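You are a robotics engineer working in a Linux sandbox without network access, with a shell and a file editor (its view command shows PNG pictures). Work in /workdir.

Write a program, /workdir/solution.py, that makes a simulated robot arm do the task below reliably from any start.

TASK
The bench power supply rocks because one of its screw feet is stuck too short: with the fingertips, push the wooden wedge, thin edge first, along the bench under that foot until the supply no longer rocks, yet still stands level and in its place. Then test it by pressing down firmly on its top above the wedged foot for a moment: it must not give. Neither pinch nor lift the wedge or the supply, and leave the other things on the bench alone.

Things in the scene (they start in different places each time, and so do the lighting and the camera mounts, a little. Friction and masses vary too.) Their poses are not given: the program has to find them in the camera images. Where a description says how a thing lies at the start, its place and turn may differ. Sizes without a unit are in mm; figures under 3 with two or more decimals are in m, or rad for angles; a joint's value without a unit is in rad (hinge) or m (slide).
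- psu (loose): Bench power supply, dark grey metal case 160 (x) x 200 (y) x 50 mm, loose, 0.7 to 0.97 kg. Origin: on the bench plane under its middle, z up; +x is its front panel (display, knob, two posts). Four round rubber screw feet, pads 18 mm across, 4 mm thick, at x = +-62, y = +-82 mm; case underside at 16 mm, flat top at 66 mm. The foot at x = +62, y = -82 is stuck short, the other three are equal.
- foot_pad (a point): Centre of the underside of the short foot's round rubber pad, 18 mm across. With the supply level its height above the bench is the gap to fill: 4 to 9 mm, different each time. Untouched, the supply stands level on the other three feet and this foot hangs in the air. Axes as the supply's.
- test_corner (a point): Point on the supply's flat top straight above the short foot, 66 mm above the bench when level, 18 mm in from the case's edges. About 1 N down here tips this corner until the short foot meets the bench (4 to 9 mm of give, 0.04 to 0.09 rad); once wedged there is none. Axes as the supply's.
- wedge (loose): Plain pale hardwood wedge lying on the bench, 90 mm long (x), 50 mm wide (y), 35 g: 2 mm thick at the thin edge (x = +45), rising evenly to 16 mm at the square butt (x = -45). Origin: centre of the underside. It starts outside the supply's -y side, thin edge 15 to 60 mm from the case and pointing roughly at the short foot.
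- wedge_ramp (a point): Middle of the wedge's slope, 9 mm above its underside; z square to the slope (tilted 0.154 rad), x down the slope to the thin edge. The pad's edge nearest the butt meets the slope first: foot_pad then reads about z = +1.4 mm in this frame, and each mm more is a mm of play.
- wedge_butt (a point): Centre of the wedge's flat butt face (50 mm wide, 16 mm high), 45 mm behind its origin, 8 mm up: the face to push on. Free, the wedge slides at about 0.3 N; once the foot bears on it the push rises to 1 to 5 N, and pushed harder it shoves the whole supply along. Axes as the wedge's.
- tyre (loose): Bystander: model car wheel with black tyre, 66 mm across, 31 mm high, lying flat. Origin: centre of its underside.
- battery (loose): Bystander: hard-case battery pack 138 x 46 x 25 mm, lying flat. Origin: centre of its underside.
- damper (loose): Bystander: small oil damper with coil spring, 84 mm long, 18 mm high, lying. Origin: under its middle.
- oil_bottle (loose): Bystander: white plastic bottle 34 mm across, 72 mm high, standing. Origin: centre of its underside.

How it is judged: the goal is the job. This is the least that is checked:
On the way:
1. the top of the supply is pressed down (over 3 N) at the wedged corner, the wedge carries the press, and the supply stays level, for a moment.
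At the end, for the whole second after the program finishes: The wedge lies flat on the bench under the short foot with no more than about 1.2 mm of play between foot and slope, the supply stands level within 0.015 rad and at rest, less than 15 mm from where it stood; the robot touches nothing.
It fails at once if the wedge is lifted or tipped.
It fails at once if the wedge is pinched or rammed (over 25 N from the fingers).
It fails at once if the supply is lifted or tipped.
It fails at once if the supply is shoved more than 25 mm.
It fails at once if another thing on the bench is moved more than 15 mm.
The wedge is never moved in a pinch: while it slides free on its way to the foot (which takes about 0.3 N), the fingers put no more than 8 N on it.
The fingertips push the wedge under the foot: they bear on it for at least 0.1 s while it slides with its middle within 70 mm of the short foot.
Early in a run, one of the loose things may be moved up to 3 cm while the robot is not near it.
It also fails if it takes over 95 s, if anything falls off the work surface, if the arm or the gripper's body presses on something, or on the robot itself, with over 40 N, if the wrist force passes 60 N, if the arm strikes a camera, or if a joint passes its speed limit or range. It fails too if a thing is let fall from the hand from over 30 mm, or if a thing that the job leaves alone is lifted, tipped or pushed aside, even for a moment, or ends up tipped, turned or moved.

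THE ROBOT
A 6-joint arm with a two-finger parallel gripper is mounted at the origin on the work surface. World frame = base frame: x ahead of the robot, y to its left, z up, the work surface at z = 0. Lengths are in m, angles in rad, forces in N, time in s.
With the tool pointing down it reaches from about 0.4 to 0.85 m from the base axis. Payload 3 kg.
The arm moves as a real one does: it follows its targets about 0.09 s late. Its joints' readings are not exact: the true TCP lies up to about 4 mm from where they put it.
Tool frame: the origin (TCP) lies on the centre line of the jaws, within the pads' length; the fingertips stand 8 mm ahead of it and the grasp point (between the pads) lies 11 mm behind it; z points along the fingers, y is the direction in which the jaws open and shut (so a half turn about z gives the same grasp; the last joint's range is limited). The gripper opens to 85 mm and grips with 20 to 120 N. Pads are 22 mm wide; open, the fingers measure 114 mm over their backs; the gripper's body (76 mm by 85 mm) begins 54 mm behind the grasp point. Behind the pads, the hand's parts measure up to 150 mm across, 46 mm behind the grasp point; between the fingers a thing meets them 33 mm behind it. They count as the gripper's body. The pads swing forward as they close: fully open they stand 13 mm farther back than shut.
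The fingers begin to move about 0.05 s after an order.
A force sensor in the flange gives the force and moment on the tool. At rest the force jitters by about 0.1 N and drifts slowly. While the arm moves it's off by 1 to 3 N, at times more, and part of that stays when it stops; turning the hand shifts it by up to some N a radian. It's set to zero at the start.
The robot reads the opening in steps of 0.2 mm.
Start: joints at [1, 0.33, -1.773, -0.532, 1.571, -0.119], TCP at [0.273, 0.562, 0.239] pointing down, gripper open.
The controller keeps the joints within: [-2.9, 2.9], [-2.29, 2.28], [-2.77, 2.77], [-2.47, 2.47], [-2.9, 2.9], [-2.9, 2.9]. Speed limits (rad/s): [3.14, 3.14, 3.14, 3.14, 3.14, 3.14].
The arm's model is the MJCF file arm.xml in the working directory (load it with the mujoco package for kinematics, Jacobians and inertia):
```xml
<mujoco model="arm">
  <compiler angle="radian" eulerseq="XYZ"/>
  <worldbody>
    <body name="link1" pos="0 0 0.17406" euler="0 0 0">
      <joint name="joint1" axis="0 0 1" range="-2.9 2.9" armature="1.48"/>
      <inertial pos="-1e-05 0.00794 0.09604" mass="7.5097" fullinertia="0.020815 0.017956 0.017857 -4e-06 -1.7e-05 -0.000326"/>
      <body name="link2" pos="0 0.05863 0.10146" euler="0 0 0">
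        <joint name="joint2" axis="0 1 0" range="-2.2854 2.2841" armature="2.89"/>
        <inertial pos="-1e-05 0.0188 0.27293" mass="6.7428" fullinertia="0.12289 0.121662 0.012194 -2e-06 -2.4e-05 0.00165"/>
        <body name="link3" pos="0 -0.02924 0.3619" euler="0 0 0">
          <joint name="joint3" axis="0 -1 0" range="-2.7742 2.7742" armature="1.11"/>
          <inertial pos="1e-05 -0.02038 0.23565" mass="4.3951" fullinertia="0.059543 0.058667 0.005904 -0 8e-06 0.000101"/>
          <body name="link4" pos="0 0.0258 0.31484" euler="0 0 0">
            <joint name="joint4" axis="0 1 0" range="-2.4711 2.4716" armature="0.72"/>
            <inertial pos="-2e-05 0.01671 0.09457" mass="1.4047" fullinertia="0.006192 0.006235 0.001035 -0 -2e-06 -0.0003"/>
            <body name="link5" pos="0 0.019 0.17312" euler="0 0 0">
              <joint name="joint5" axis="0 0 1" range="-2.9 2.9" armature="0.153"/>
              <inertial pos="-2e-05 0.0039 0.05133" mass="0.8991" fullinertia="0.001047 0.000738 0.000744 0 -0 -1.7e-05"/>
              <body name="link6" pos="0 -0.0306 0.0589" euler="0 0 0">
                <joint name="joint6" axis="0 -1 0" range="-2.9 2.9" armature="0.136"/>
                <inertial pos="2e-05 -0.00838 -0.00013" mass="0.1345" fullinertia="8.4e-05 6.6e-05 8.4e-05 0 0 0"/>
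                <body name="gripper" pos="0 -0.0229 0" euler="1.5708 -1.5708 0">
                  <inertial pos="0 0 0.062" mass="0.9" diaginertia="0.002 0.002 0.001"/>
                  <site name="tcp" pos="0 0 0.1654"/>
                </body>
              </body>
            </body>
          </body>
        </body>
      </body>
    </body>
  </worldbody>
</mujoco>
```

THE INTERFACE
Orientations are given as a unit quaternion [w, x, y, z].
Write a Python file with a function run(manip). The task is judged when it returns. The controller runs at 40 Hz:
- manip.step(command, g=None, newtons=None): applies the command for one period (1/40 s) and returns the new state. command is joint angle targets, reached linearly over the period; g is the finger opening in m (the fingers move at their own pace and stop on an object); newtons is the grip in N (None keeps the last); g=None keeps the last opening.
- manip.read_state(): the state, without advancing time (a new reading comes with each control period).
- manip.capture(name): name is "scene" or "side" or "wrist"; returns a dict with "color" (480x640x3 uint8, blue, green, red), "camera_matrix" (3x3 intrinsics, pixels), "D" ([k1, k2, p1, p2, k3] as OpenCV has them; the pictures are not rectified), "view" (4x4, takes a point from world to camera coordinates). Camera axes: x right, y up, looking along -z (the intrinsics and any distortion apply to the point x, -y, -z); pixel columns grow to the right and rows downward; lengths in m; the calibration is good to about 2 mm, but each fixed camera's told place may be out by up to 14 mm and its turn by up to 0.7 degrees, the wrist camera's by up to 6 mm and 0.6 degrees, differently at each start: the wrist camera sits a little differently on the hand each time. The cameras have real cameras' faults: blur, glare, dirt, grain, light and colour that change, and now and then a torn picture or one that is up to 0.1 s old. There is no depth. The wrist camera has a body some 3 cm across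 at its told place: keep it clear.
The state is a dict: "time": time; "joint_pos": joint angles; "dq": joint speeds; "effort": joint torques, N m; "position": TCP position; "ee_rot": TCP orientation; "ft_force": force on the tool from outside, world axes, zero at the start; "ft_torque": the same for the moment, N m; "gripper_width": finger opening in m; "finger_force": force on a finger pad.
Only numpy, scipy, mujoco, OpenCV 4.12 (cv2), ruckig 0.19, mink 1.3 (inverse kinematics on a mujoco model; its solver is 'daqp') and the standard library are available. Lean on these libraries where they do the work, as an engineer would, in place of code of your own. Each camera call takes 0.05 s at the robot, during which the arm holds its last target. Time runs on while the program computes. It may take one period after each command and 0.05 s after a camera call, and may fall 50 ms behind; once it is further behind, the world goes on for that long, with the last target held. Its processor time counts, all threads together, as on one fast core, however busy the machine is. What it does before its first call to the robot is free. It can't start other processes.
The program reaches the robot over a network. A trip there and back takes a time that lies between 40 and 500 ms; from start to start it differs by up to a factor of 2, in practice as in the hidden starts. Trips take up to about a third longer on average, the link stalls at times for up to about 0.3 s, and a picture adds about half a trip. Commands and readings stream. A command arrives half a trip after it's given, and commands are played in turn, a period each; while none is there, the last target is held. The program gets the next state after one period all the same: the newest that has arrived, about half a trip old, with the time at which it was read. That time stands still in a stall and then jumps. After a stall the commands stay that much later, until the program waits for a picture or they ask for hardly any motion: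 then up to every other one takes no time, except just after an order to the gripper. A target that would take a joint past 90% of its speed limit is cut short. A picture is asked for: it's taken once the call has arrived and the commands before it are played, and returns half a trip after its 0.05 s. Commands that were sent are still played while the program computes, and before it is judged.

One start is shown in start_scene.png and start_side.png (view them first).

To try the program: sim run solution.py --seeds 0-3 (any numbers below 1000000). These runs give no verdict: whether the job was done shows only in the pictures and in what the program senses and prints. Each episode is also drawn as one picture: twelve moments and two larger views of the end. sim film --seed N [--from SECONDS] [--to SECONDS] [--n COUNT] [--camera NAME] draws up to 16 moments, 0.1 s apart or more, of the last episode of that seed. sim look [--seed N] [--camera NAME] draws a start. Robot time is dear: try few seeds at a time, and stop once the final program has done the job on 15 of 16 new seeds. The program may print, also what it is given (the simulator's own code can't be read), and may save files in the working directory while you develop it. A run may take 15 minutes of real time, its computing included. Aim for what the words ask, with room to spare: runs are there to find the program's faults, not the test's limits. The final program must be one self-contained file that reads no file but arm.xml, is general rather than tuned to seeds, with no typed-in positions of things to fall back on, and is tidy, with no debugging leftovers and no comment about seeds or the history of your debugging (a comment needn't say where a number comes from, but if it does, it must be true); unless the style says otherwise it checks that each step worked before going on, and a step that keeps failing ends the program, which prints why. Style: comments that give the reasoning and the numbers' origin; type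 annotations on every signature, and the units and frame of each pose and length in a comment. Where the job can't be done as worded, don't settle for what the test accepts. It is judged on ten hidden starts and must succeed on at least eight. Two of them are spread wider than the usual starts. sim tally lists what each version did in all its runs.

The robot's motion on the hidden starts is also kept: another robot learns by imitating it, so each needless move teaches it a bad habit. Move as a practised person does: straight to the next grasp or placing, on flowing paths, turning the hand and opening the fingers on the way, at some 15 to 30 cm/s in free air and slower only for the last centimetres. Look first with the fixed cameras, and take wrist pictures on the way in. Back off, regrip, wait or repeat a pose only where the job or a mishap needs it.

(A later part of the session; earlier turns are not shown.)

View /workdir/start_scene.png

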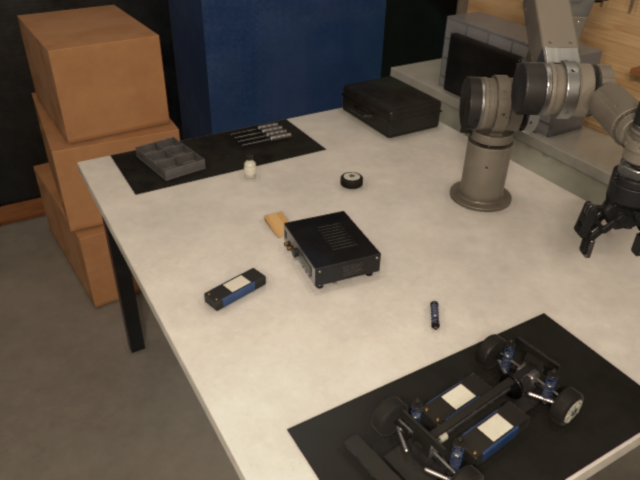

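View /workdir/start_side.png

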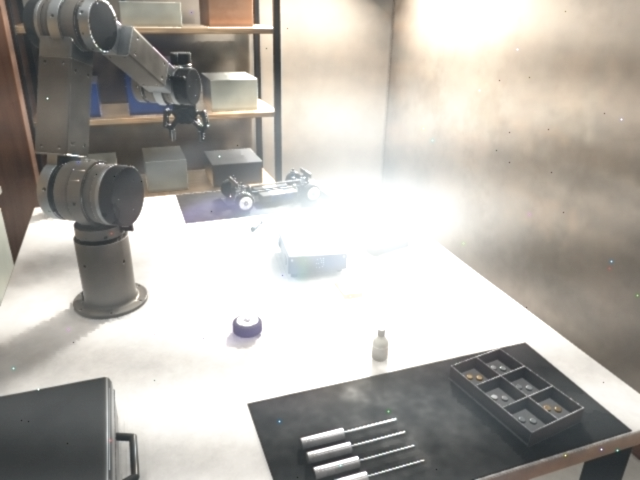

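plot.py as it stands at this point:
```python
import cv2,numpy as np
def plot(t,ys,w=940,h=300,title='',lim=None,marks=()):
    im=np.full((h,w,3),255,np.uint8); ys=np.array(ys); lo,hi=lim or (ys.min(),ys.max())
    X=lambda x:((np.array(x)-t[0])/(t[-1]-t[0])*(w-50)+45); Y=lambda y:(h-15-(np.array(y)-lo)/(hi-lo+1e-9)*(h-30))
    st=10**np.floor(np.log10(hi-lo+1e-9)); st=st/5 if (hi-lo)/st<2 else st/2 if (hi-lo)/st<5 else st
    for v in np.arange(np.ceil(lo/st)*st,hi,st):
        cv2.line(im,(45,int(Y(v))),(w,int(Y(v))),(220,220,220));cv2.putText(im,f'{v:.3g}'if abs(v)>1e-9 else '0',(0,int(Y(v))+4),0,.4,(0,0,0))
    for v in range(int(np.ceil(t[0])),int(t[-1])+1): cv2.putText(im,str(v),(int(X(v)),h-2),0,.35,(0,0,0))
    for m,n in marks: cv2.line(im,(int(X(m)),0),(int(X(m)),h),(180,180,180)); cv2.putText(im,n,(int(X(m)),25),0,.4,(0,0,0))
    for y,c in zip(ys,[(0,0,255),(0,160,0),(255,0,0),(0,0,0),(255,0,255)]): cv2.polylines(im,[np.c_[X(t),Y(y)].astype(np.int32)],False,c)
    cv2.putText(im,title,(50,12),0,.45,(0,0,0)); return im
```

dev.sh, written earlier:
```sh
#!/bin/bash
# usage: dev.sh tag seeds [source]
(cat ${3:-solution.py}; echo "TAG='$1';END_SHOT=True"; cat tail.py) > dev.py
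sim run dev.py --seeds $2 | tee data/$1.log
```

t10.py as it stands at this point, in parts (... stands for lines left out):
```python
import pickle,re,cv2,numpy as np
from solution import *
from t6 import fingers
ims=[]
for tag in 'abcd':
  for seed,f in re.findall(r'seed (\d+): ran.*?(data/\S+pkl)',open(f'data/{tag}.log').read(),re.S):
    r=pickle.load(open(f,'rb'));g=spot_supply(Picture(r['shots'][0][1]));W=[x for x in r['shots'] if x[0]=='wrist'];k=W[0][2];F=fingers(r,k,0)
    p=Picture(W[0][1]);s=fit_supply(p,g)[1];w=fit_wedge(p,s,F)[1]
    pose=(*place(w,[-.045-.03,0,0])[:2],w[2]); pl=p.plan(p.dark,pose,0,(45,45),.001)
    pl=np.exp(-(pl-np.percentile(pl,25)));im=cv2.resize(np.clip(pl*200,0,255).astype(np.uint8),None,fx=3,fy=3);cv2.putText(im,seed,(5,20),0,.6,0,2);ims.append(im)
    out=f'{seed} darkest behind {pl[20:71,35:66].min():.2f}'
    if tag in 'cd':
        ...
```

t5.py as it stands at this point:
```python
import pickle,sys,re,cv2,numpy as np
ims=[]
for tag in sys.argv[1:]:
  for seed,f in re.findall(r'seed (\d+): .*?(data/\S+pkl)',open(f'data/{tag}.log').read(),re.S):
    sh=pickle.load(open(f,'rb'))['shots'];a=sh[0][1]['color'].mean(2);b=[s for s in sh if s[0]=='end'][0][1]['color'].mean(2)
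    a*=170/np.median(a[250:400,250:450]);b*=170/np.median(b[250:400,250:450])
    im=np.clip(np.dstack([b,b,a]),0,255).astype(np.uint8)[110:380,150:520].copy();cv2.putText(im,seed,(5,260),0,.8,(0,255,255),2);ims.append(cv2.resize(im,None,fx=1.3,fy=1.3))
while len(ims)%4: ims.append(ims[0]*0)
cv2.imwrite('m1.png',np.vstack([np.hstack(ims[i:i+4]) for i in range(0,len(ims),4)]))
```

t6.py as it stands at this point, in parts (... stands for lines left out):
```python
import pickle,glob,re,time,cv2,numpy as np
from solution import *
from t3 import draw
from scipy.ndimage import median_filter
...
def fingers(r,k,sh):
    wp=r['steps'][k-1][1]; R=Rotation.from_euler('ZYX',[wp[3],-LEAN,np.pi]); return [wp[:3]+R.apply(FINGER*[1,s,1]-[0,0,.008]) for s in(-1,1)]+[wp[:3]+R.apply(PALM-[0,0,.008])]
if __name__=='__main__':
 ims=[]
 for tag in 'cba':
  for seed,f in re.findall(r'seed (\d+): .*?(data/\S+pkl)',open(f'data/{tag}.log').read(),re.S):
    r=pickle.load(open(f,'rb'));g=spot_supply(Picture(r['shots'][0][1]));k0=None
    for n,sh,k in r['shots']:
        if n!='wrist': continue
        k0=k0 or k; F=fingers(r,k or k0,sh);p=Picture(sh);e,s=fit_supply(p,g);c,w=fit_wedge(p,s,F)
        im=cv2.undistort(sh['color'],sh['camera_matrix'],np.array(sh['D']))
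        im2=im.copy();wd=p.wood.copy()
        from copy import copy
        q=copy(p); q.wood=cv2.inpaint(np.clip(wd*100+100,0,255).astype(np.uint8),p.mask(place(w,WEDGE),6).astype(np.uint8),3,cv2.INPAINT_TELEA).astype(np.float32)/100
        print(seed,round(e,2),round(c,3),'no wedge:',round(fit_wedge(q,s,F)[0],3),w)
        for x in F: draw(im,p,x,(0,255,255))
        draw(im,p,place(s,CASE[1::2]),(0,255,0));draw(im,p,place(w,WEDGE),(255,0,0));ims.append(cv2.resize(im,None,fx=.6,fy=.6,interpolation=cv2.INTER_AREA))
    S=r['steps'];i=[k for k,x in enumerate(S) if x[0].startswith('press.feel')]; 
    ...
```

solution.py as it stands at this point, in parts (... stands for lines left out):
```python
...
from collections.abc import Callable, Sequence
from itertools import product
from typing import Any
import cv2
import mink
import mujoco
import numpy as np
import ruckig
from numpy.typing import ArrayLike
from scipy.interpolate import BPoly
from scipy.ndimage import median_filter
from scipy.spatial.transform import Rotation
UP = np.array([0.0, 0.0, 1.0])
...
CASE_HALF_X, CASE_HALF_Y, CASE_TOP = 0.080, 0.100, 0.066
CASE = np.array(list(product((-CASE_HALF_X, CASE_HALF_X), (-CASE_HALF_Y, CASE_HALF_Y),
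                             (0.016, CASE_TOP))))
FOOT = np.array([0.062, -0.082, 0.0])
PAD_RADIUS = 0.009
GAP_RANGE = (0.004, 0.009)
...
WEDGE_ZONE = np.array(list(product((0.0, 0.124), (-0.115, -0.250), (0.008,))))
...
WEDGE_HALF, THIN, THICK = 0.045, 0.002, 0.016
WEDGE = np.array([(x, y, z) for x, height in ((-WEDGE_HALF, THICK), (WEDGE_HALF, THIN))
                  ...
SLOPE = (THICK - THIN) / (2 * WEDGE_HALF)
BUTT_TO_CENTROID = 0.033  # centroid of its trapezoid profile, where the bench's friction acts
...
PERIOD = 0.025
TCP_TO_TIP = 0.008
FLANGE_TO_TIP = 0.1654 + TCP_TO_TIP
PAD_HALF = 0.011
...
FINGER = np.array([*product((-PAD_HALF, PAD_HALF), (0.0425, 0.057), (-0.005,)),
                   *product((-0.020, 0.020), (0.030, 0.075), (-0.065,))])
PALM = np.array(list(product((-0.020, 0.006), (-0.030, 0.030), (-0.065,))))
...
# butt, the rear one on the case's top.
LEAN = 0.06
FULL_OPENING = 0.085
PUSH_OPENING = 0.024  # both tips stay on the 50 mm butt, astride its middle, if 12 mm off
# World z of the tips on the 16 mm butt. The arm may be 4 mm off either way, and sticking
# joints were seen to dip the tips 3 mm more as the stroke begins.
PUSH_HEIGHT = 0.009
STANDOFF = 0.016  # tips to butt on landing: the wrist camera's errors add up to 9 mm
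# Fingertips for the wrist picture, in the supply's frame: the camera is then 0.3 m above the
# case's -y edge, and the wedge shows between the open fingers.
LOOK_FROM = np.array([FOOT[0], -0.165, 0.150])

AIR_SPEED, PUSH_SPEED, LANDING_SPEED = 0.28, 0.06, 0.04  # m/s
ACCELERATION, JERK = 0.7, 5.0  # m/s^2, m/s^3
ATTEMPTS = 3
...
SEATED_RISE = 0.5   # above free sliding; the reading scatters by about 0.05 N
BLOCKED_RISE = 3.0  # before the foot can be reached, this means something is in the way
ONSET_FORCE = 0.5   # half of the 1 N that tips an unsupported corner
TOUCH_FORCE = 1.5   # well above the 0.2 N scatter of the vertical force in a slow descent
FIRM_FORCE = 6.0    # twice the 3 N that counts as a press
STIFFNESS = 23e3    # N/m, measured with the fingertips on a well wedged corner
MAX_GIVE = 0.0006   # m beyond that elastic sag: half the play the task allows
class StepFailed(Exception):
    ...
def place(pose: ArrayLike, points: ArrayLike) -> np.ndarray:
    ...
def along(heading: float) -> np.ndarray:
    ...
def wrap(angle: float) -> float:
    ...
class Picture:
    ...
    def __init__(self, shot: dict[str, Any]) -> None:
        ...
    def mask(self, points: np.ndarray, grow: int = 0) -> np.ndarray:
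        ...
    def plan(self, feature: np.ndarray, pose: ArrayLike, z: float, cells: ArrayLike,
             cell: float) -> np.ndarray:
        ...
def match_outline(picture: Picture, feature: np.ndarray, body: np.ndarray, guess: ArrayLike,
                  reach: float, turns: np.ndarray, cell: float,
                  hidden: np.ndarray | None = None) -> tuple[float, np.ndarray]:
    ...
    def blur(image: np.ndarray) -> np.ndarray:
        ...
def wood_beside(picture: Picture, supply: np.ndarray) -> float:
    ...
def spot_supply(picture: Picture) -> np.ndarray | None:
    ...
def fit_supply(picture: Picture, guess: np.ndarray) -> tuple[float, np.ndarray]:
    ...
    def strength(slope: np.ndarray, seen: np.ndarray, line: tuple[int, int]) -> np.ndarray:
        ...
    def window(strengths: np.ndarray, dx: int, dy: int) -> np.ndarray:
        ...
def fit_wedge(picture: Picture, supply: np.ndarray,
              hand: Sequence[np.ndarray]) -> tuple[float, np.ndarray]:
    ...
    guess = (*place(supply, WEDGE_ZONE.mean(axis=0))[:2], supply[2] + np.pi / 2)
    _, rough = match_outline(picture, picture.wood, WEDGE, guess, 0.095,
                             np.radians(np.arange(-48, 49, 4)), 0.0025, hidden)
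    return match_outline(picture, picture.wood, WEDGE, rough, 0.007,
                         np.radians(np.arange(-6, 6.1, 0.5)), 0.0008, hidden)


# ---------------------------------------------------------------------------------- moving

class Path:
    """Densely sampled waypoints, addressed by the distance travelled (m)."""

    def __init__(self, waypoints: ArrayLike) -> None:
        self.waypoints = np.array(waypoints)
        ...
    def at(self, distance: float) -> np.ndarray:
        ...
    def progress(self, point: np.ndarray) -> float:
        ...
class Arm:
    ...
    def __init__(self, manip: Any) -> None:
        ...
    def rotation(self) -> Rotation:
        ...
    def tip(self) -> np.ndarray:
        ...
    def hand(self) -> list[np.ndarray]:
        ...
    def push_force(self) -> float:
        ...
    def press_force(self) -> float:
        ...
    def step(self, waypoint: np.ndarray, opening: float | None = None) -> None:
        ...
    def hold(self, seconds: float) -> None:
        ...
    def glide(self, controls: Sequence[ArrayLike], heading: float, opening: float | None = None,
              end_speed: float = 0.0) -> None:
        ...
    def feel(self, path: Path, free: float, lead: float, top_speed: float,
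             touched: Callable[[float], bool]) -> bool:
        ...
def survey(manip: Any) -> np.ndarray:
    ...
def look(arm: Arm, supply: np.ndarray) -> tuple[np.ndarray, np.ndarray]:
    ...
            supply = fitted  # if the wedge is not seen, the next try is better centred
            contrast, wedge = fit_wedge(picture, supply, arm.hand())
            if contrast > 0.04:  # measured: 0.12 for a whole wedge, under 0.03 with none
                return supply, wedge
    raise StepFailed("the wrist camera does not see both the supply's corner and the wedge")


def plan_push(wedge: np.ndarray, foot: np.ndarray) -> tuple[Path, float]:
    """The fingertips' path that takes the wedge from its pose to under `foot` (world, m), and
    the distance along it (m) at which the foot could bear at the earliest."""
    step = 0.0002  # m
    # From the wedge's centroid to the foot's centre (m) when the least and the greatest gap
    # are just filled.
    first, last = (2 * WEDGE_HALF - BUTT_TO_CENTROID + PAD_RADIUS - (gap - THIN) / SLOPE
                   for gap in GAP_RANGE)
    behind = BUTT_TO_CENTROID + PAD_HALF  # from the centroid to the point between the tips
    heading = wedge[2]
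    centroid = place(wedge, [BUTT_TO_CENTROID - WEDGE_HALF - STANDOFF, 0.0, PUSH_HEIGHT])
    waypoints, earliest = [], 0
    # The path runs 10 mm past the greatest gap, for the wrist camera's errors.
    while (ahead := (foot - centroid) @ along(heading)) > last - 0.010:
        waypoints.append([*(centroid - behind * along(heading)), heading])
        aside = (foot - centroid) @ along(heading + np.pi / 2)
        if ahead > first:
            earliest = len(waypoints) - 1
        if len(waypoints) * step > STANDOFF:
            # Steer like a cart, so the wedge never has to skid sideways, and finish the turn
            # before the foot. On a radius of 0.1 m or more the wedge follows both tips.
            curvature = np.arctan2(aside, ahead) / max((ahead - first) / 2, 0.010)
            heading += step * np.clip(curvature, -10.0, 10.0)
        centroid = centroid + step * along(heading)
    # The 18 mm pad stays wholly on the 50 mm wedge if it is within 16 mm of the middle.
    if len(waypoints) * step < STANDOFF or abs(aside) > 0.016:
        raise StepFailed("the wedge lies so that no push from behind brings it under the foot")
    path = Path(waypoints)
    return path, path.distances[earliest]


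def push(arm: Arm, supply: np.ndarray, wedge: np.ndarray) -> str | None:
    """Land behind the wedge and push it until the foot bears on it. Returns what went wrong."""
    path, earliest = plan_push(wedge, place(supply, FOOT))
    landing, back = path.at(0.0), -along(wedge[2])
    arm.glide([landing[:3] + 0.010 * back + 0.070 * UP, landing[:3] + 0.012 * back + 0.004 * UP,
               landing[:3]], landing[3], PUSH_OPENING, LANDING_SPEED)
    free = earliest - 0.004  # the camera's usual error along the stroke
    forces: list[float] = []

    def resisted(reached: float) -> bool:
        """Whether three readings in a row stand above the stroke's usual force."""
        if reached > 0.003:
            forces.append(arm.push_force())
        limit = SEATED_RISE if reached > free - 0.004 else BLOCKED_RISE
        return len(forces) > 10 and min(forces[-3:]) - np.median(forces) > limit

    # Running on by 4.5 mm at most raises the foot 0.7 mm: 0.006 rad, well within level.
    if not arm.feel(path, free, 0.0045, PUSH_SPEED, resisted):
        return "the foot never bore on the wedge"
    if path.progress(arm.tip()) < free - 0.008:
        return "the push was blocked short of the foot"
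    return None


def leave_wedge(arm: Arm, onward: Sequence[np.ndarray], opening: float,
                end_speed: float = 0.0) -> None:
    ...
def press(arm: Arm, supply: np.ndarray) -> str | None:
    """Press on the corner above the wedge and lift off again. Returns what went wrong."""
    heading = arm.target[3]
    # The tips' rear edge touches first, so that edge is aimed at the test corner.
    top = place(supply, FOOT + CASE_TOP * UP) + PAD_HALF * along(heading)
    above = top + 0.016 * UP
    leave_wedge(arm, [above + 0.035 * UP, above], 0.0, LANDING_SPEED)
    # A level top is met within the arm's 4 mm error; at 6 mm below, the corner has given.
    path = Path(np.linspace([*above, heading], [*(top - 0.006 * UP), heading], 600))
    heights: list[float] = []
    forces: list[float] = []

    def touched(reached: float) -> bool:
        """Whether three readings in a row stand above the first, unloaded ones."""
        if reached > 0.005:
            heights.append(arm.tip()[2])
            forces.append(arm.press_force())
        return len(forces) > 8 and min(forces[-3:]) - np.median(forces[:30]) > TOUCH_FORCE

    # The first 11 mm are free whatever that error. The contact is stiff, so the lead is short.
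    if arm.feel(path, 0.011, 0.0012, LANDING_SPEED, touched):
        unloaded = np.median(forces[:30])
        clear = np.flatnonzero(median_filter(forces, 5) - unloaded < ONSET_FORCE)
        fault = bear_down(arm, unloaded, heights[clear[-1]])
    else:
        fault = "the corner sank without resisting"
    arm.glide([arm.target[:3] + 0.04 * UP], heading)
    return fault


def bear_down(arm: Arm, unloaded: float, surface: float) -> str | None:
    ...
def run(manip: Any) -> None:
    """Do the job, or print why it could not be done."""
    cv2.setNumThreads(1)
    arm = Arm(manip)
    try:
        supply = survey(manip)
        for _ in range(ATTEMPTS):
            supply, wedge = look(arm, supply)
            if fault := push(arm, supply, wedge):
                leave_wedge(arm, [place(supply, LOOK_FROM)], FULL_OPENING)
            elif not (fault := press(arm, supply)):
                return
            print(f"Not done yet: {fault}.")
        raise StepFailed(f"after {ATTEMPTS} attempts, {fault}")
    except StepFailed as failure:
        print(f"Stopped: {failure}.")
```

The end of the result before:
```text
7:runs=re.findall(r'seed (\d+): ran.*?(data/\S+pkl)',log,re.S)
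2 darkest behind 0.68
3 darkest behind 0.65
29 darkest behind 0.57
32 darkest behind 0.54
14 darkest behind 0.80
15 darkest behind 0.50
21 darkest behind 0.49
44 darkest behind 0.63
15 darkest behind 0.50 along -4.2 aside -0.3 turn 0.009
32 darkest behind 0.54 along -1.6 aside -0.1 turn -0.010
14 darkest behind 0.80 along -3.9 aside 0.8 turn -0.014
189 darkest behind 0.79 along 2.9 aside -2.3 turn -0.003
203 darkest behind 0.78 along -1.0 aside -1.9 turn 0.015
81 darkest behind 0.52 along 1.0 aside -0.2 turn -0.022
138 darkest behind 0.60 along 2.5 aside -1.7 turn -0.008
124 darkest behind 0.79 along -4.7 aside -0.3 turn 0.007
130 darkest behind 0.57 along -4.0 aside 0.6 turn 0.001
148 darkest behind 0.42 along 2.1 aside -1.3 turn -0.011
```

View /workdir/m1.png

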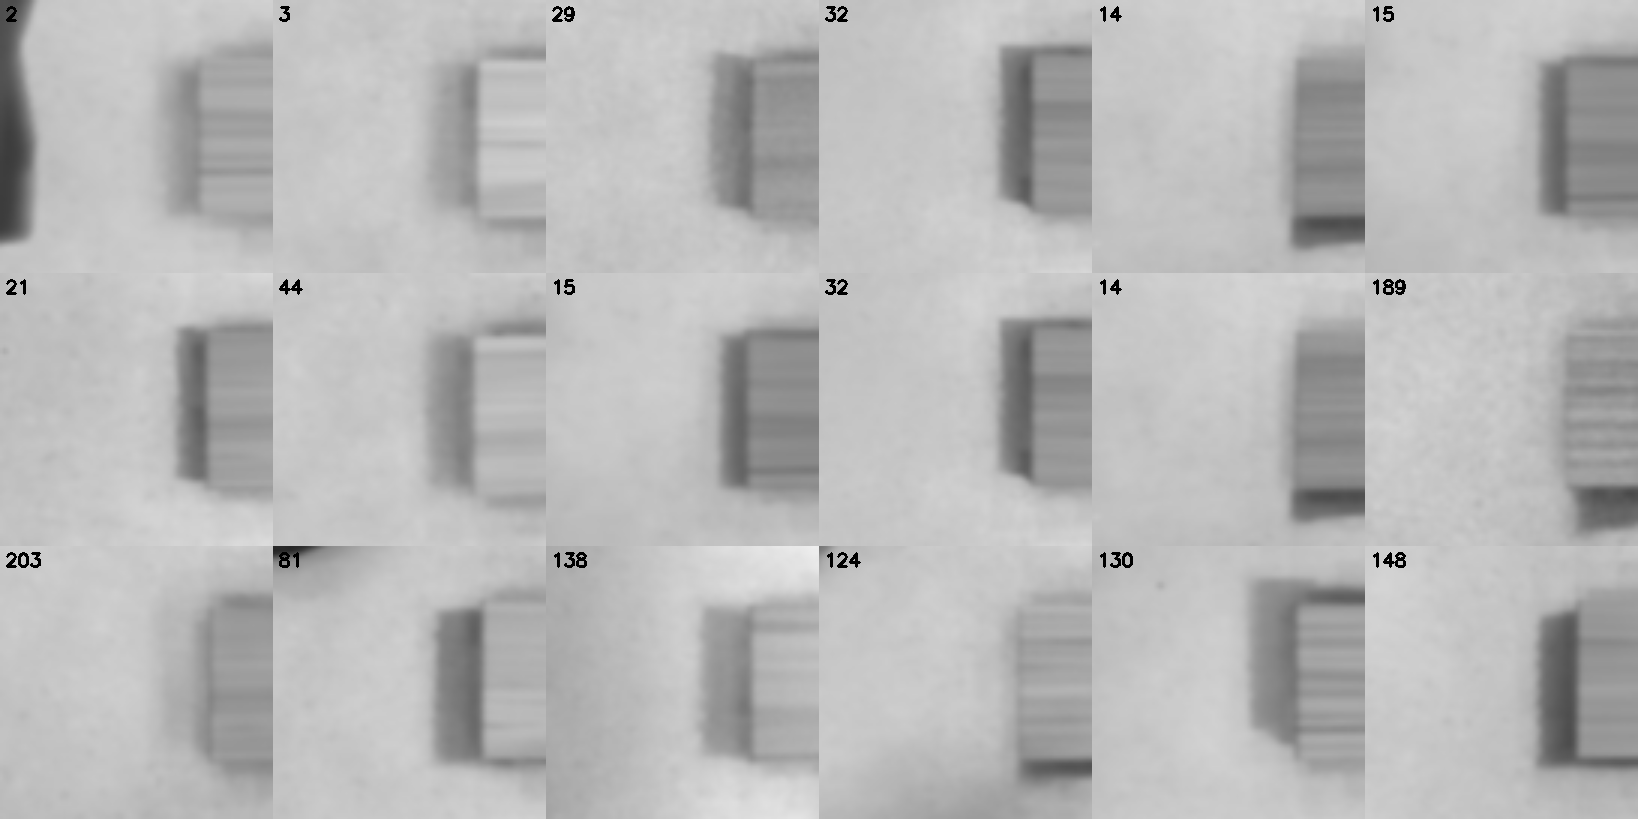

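```bash
cd /workdir; python - <<'E'
s=open('solution.py').read()
def rep(a,b):
    global s
    assert s.count(a)==1,a
    s=s.replace(a,b)
rep("STANDOFF = 0.016  # tips to butt on landing: the wrist camera's errors add up to 9 mm\n",
"# Gap between tips and butt on the way down. The wrist camera's errors may add up to 9 mm\n# (5 mm was measured); the least is for when another thing lies close behind the wedge.\nSTANDOFF, LEAST_STANDOFF = 0.014, 0.003\n")
rep('''# ---------------------------------------------------------------------------------- moving''','''def room_behind(picture: Picture, wedge: np.ndarray) -> float:
    """Length (m, up to 0.06) of clear bench behind the butt, in the lane the fingers need.
    A dark thing ends it, and so does the hand, as it hides what lies beyond."""
    cell, length = 0.001, 76  # m, cells
    middle = place(wedge, [-WEDGE_HALF - length * cell / 2, 0.0, 0.0])
    # The parted tips span about 40 mm; columns run away from the butt.
    lane = picture.plan(picture.dark, (*middle[:2], wedge[2] + np.pi), 0.0, (length // 2, 22), cell)
    dark = (lane > np.percentile(lane, 15) - np.log(0.55)).any(axis=0)
    # The wedge's own shadow was seen to reach 22 mm; a thing stays dark for 12 mm beyond that.
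    return cell * next((i for i in range(22, 60) if dark[i:i + 12].all()), 60)


# ---------------------------------------------------------------------------------- moving''')
a=s.index("def look(");b=s.index("def plan_push")
s=s[:a]+'''def look(arm: Arm, supply: np.ndarray) -> tuple[np.ndarray, np.ndarray, float]:
    """Go above the short foot's corner. Returns the precise poses of supply and wedge, and how
    far behind the butt (m) the tips should come down."""
    for _ in range(ATTEMPTS):
        start, goal = arm.target[:3], place(supply, LOOK_FROM)
        if np.linalg.norm(goal - start) > 0.02:
            # Stay high, and bow the path away from the base, where the elbow would fold up.
            middle = np.r_[(start + goal)[:2] / 2, max(start[2], goal[2])]
            middle[:2] *= (np.hypot(*start[:2]) + np.hypot(*goal[:2])) / 2 / np.hypot(*middle[:2])
            arm.glide([middle, goal], supply[2] + np.pi / 2, FULL_OPENING)
        arm.hold(0.2)  # the arm's lag plus a picture's greatest age
        picture = Picture(arm.manip.capture("wrist"))
        arm.state = arm.manip.read_state()
        edges, fitted = fit_supply(picture, supply)
        if edges < 0.55:  # more than any one edge can score alone
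            fault = "the wrist camera does not see the supply's corner"
            continue
        supply = fitted  # should another try be needed, it is better centred
        contrast, wedge = fit_wedge(picture, supply, arm.hand())
        if contrast < 0.04:  # measured: about 0.12 for a whole wedge, under 0.03 with none
            fault = "the wrist camera does not see the wedge"
            continue
        standoff = min((room_behind(picture, wedge) - 2 * PAD_HALF) / 2, STANDOFF)
        if standoff >= LEAST_STANDOFF:
            return supply, wedge, standoff
        fault = "there is no room for the fingers behind the wedge"
    raise StepFailed(fault)


'''+s[b:]
rep('''def plan_push(wedge: np.ndarray, foot: np.ndarray) -> tuple[Path, float]:
    """The fingertips' path that takes the wedge from its pose to under `foot` (world, m), and
    the distance along it (m) at which the foot could bear at the earliest."""''','''def plan_push(wedge: np.ndarray, foot: np.ndarray, run_up: float) -> tuple[Path, float]:
    """The fingertips' path, from `run_up` m behind the butt, that takes the wedge from its pose
    to under `foot` (world, m), and the least distance along it (m) at which the foot can bear."""''')
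rep("WEDGE_HALF - STANDOFF, 0.0","WEDGE_HALF - run_up, 0.0")
rep("* step > STANDOFF:","* step > run_up:")
rep("* step < STANDOFF or","* step < run_up or")
rep("def push(arm: Arm, supply: np.ndarray, wedge: np.ndarray) -> str | None:\n    \"\"\"Land behind the wedge and push it until the foot bears on it. Returns what went wrong.\"\"\"",
"def push(arm: Arm, supply: np.ndarray, wedge: np.ndarray, standoff: float) -> str | None:\n    \"\"\"Come down `standoff` m behind the wedge and push it until the foot bears on it. Returns\n    what went wrong, if anything.\"\"\"")
a=s.index("    path, earliest = plan_push(");b=s.index("    free = earliest")
s=s[:a]+'''    # The descent ends upright and rounds into the stroke over the standoff's first third.
    path, earliest = plan_push(wedge, place(supply, FOOT), standoff * 2 / 3)
    landing = path.at(0.0)[:3]
    column = landing - standoff / 3 * along(wedge[2])
    arm.glide([column + 0.11 * UP, column + 0.06 * UP, column + 0.01 * UP, column, landing],
              wedge[2], PUSH_OPENING, LANDING_SPEED)
'''+s[b:]
rep("supply, wedge = look(arm, supply)\n            if fault := push(arm, supply, wedge):","supply, wedge, standoff = look(arm, supply)\n            if fault := push(arm, supply, wedge, standoff):")
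rep("lift off again. Returns what went wrong.","lift off. Returns what went wrong, if anything.")
rep("Returns what\n    went wrong.\"\"\"\n    firm","Returns what\n    went wrong, if anything.\"\"\"\n    firm")
open('solution.py','w').write(s)
E
cat >> tail.py <<'E'
_rb=room_behind
def room_behind(*a):
    r=_rb(*a); print('  room',r); return r
E
python - <<'E'
from solution import *
for so in(.014,.005):
    col=np.array([-so,0,.009]);L=col+[so/3,0,0]
    C=BPoly(np.array([[.13,0,.15],col+.11*UP,col+.06*UP,col+.01*UP,col,L])[:,None],[0,1])(np.linspace(0,1,500))
    print(so,[(z,round(np.interp(-z,-C[:,2],C[:,0])*1000,1)) for z in(.06,.04,.03,.02,.016,.012)])
E
sed -i 's/    out=f.{seed} darkest.*/    out=f"{seed} room {room_behind(p,w)}"/' t10.py; python t10.py | cut -c1-16 | xargs; ./dev.sh e 110,75,59,202 | grep -v drawn; python an.py e
```

View /workdir/m2.png

View /workdir/m1.png

```text
0.014 [(0.06, np.float64(-7.2)), (0.04, np.float64(-11.7)), (0.03, np.float64(-12.7)), (0.02, np.float64(-12.8)), (0.016, np.float64(-12.6)), (0.012, np.float64(-11.9))]
0.005 [(0.06, np.float64(1.3)), (0.04, np.float64(-3.0)), (0.03, np.float64(-4.1)), (0.02, np.float64(-4.5)), (0.016, np.float64(-4.4)), (0.012, np.float64(-4.2))]
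2 room 0.06 3 room 0.06 29 room 0.06 32 room 0.06 14 room 0.06 15 room 0.06 21 room 0.06 44 room 0.06 15 room 0.06 alo 32 room 0.06 alo 14 room 0.06 alo 189 room 0.06 al 203 room 0.06 al 81 room 0.06 alo 138 room 0.06 al 124 room 0.06 al 130 room 0.06 al 148 room 0.06 al
seed 110: ran (22.26 s, 0.21 s of it while the program computed)
  peaks (forces smoothed over 0.04 s; joint_speed as a share of its limit): {'wrist_N': 13.14, 'joint_speed': 0.25}
  printed:
      fit_supply 0.97 [ 0.4637 -0.0325  0.0349]
      fit_wedge 0.11 [ 0.5404 -0.2327  1.4835]
      room 0.044
      plan_push 0.13006446542793082 0.08786374426136602
    Pressed the corner with 12 N and it did not give.
      fit_supply 0.97 [ 0.4637 -0.0305  0.0349]
      fit_wedge 0.07 [ 0.532  -0.1415  1.6755]
      END supply corner moved mm [-0.0698  1.9988] foot aside 0.2 mm, implied gap 5.5 mm
    data/e_15511205.pkl
seed 75: ran (25.32 s, 0.23 s of it while the program computed)
  peaks (forces smoothed over 0.04 s; joint_speed as a share of its limit): {'wrist_N': 14.56, 'joint_speed': 0.21}
  printed:
      fit_supply 0.95 [ 0.5736 -0.0438 -0.2967]
      fit_wedge 0.09 [ 0.5911 -0.2198  1.3963]
      room 0.06
      plan_push 0.09186175205442201 0.049661436984138496
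    Pressed the corner with 12 N and it did not give.
      fit_supply 0.92 [ 0.5739 -0.0428 -0.2967]
      fit_wedge 0.03 [ 0.6155 -0.1457  1.117 ]
      END supply corner moved mm [0.2924 0.9563] foot aside 8.4 mm, implied gap 9.9 mm
    data/e_15516134.pkl
seed 59: ran (20.51 s, 0.22 s of it while the program computed)
  peaks (forces smoothed over 0.04 s; joint_speed as a share of its limit): {'wrist_N': 9.48, 'joint_speed': 0.23}
  printed:
      fit_supply 0.99 [ 0.65   -0.001  -0.4363]
      fit_wedge 0.13 [ 0.6115 -0.2109  1.0123]
      room 0.06
      plan_push 0.13506149234133516 0.09286142878432989
    Pressed the corner with 9 N and it did not give.
      fit_supply 0.99 [ 0.6504 -0.0001 -0.4363]
      fit_wedge 0.09 [ 0.6569 -0.1308  1.0734]
      END supply corner moved mm [0.4226 0.9063] foot aside 1.2 mm, implied gap 5.2 mm
    data/e_15509601.pkl
seed 202: ran (33.33 s, 0.33 s of it while the program computed)
  peaks (forces smoothed over 0.04 s; joint_speed as a share of its limit): {'wrist_N': 11.47, 'joint_speed': 0.21}
  printed:
      fit_supply 0.98 [ 0.6085 -0.0128 -0.2269]
      fit_wedge 0.11 [ 0.6279 -0.2013  1.2479]
      room 0.06
      plan_push 0.10779009139393926 0.06558964215919152
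    Not done yet: the corner gave under the press.
      fit_supply 0.94 [ 0.6087 -0.0118 -0.2269]
      fit_wedge 0.07 [ 0.6431 -0.1335  1.3352]
      room 0.06
      plan_push 0.03903277859468931 0.0
    Pressed the corner with 8 N and it did not give.
      fit_supply 0.93 [ 0.6094 -0.0099 -0.2094]
      fit_wedge 0.07 [ 0.6446 -0.1305  1.3177]
      END supply corner moved mm [2.5246 3.6393] foot aside -1.2 mm, implied gap 5.9 mm
    data/e_15526239.pkl
4 run
```

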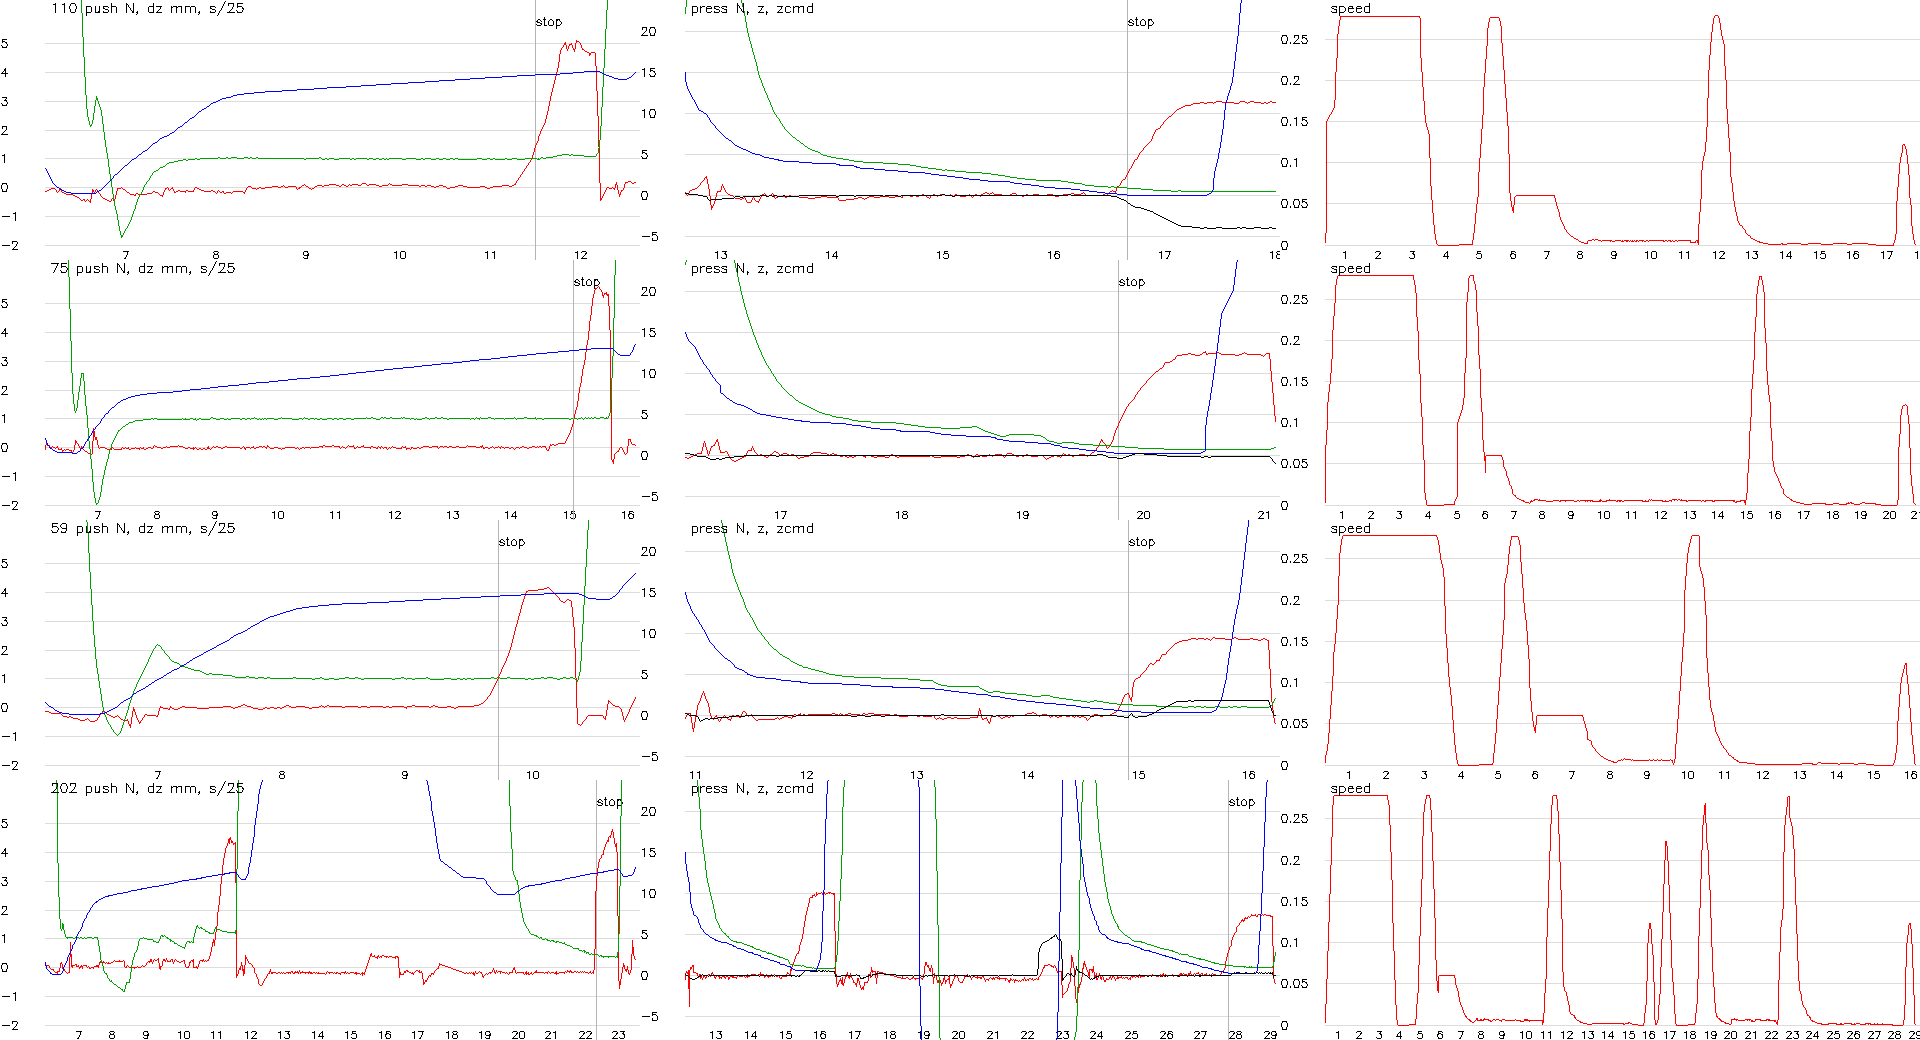

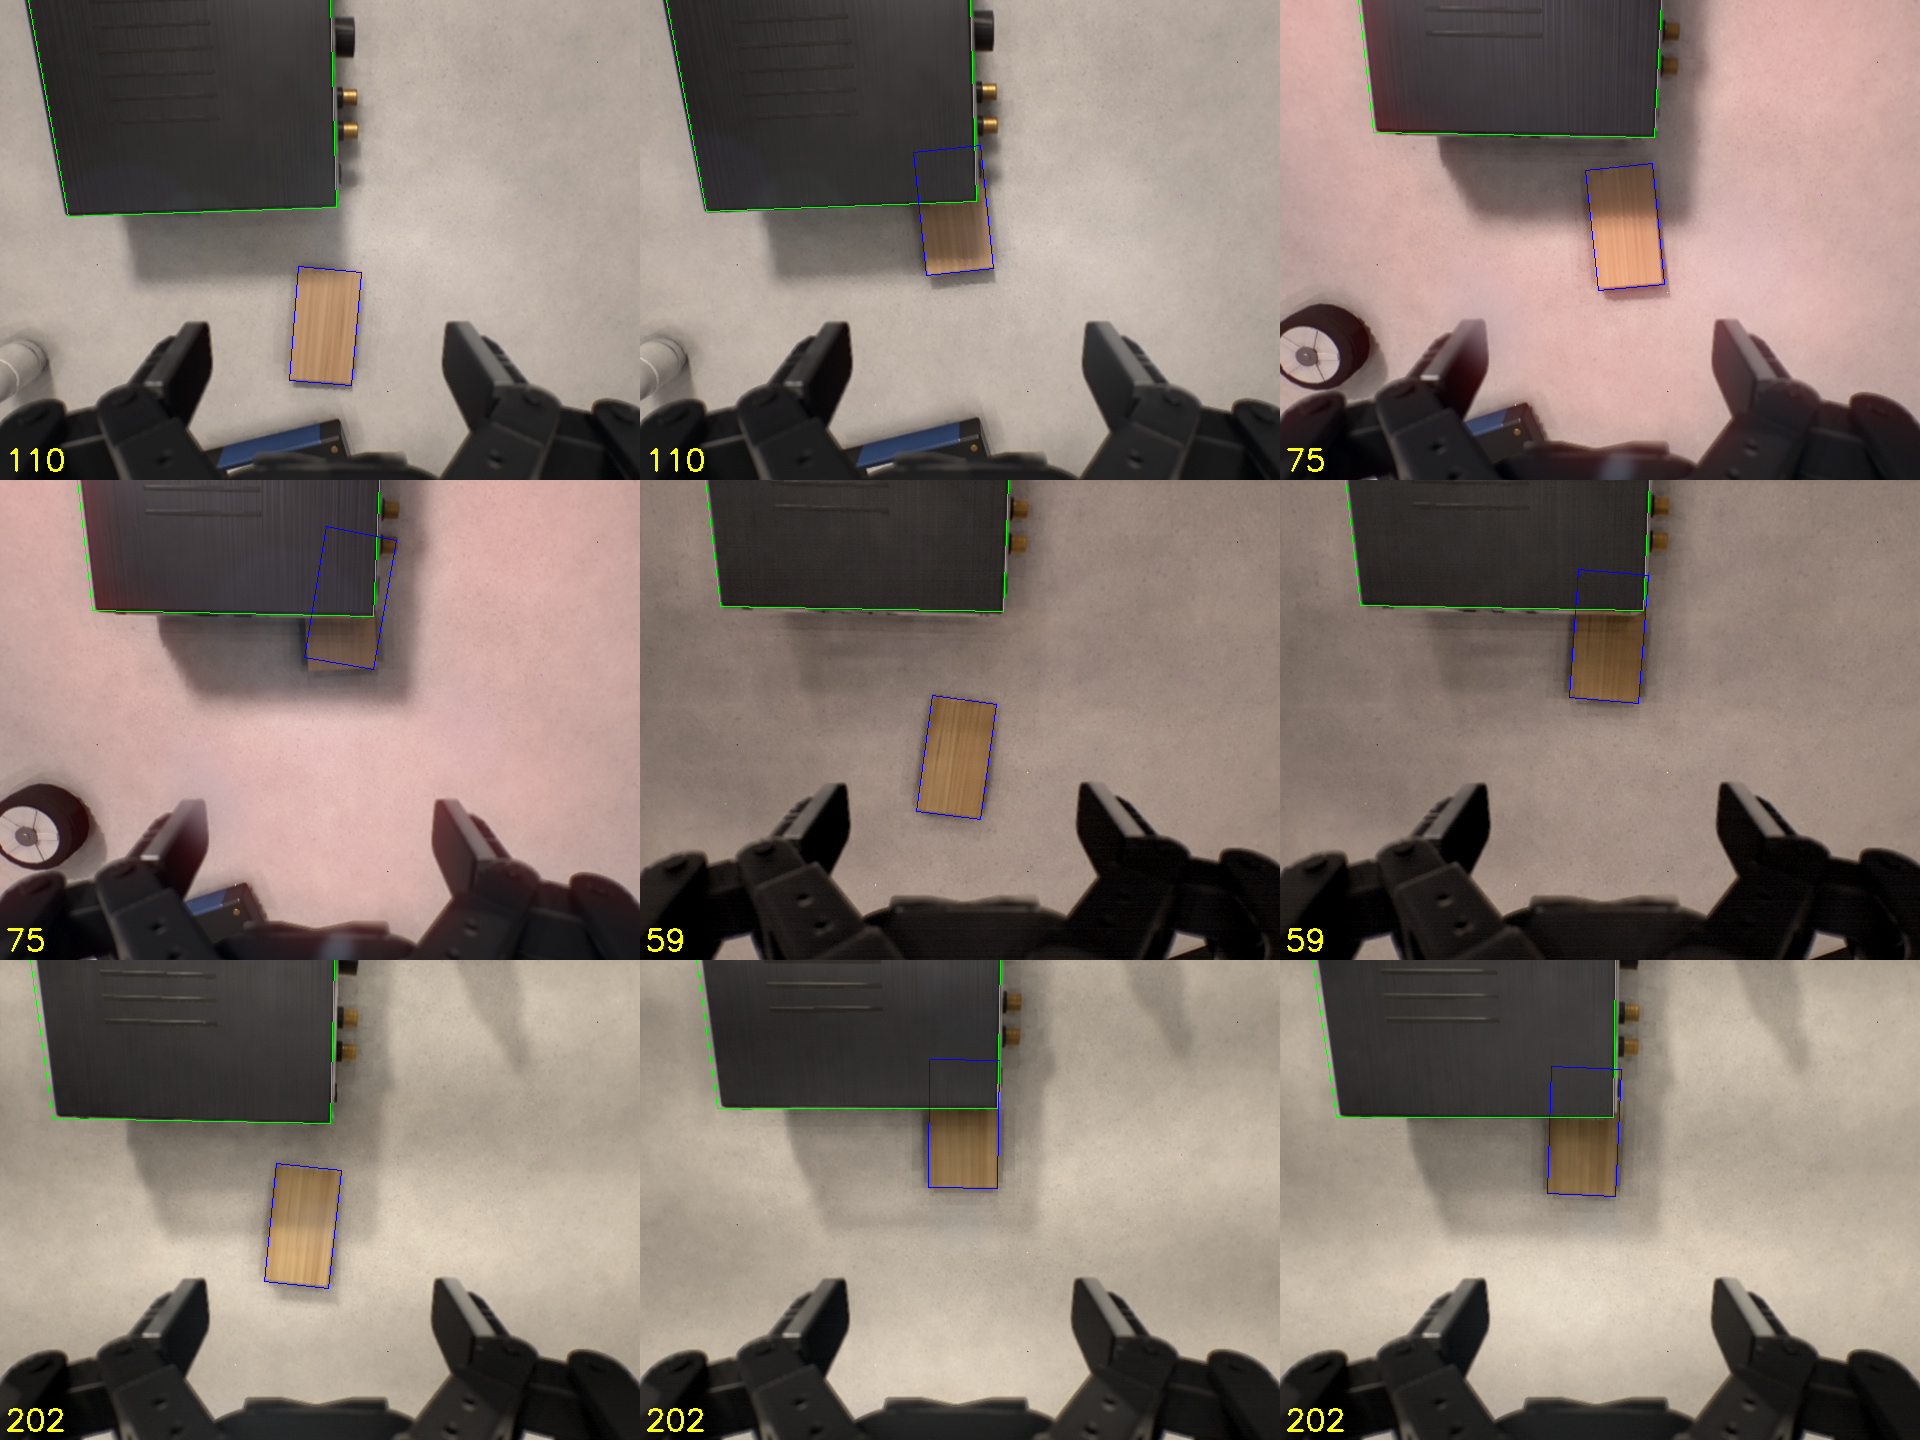

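```bash
cd /workdir; cat > t11.py <<'E'
import pickle,re,sys,numpy as np
from solution import *
from plot import plot
ims=[]
for tag in sys.argv[1]:
  for seed,f in re.findall(r'seed (\d+): ran.*?(data/\S+pkl)',open(f'data/{tag}.log').read(),re.S):
    S=pickle.load(open(f,'rb'))['steps'];N=[s[0] for s in S]
    R=Rotation.from_quat([s[2]['ee_rot'] for s in S],scalar_first=True);tip=np.array([s[2]['position'] for s in S])+R.apply([0,0,.008]);t=np.array([s[2]['time'] for s in S])
    fp=-R.inv().apply([s[2]['ft_torque'] for s in S])[:,1]/FLANGE_TO_TIP;Fz=np.array([s[2]['ft_force'][2] for s in S])
    def first(n):
        a=next(i for i,x in enumerate(N) if x.startswith(n));b=a
        while N[b].startswith(n): b+=1
        return a,b
    a,b=first('push.feel');x=fp[a+30:b];m=[min(x[i-2:i+1])-np.median(x[:i+1]) for i in range(35,len(x)-16)]
    a,b=first('press.feel');i=[k for k in range(a,b) if tip[k,2]<.077 and np.hypot(*(tip[k,:2]-S[k][1][:2]))<.006 and t[k]>t[k-1]];base=np.median(Fz[i[:30]])
    print(tag,seed,'push worst false rise %.2f'%max(m),'| press baseline drift %.2f'%(np.median(Fz[i[-35:-10]])-base))
    if seed in sys.argv[2].split(','):
        k=slice(i[0],b+30);ims.append(plot(t[k],[Fz[k]-base,(tip[k,2]-.066)*1000,fp[k]-fp[i[30]]],w=1400,lim=(-1,6),title=seed))
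cv2.imwrite('m2.png',np.vstack(ims))
E
python t11.py bcde 202,75,15,32
```

View /workdir/m2.png

```text
b 29 push worst false rise 0.04 | press baseline drift 0.03
b 32 push worst false rise 0.11 | press baseline drift -0.20
b 14 push worst false rise 0.05 | press baseline drift -0.01
b 15 push worst false rise 0.06 | press baseline drift 0.09
b 21 push worst false rise 0.06 | press baseline drift 0.05
b 44 push worst false rise 0.05 | press baseline drift 0.17
c 15 push worst false rise 0.07 | press baseline drift 0.05
c 32 push worst false rise 0.04 | press baseline drift 0.04
c 14 push worst false rise 0.04 | press baseline drift 0.16
d 189 push worst false rise 0.03 | press baseline drift -0.13
d 203 push worst false rise 0.10 | press baseline drift 0.11
d 81 push worst false rise 0.08 | press baseline drift 0.21
d 138 push worst false rise 0.13 | press baseline drift 0.15
d 124 push worst false rise 0.11 | press baseline drift 0.24
d 130 push worst false rise 0.15 | press baseline drift 0.04
d 148 push worst false rise 0.10 | press baseline drift -0.36
e 110 push worst false rise 0.19 | press baseline drift 0.29
e 75 push worst false rise 0.04 | press baseline drift -0.04
e 59 push worst false rise 0.04 | press baseline drift -0.11
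e 202 push worst false rise 0.18 | press baseline drift 0.07
```

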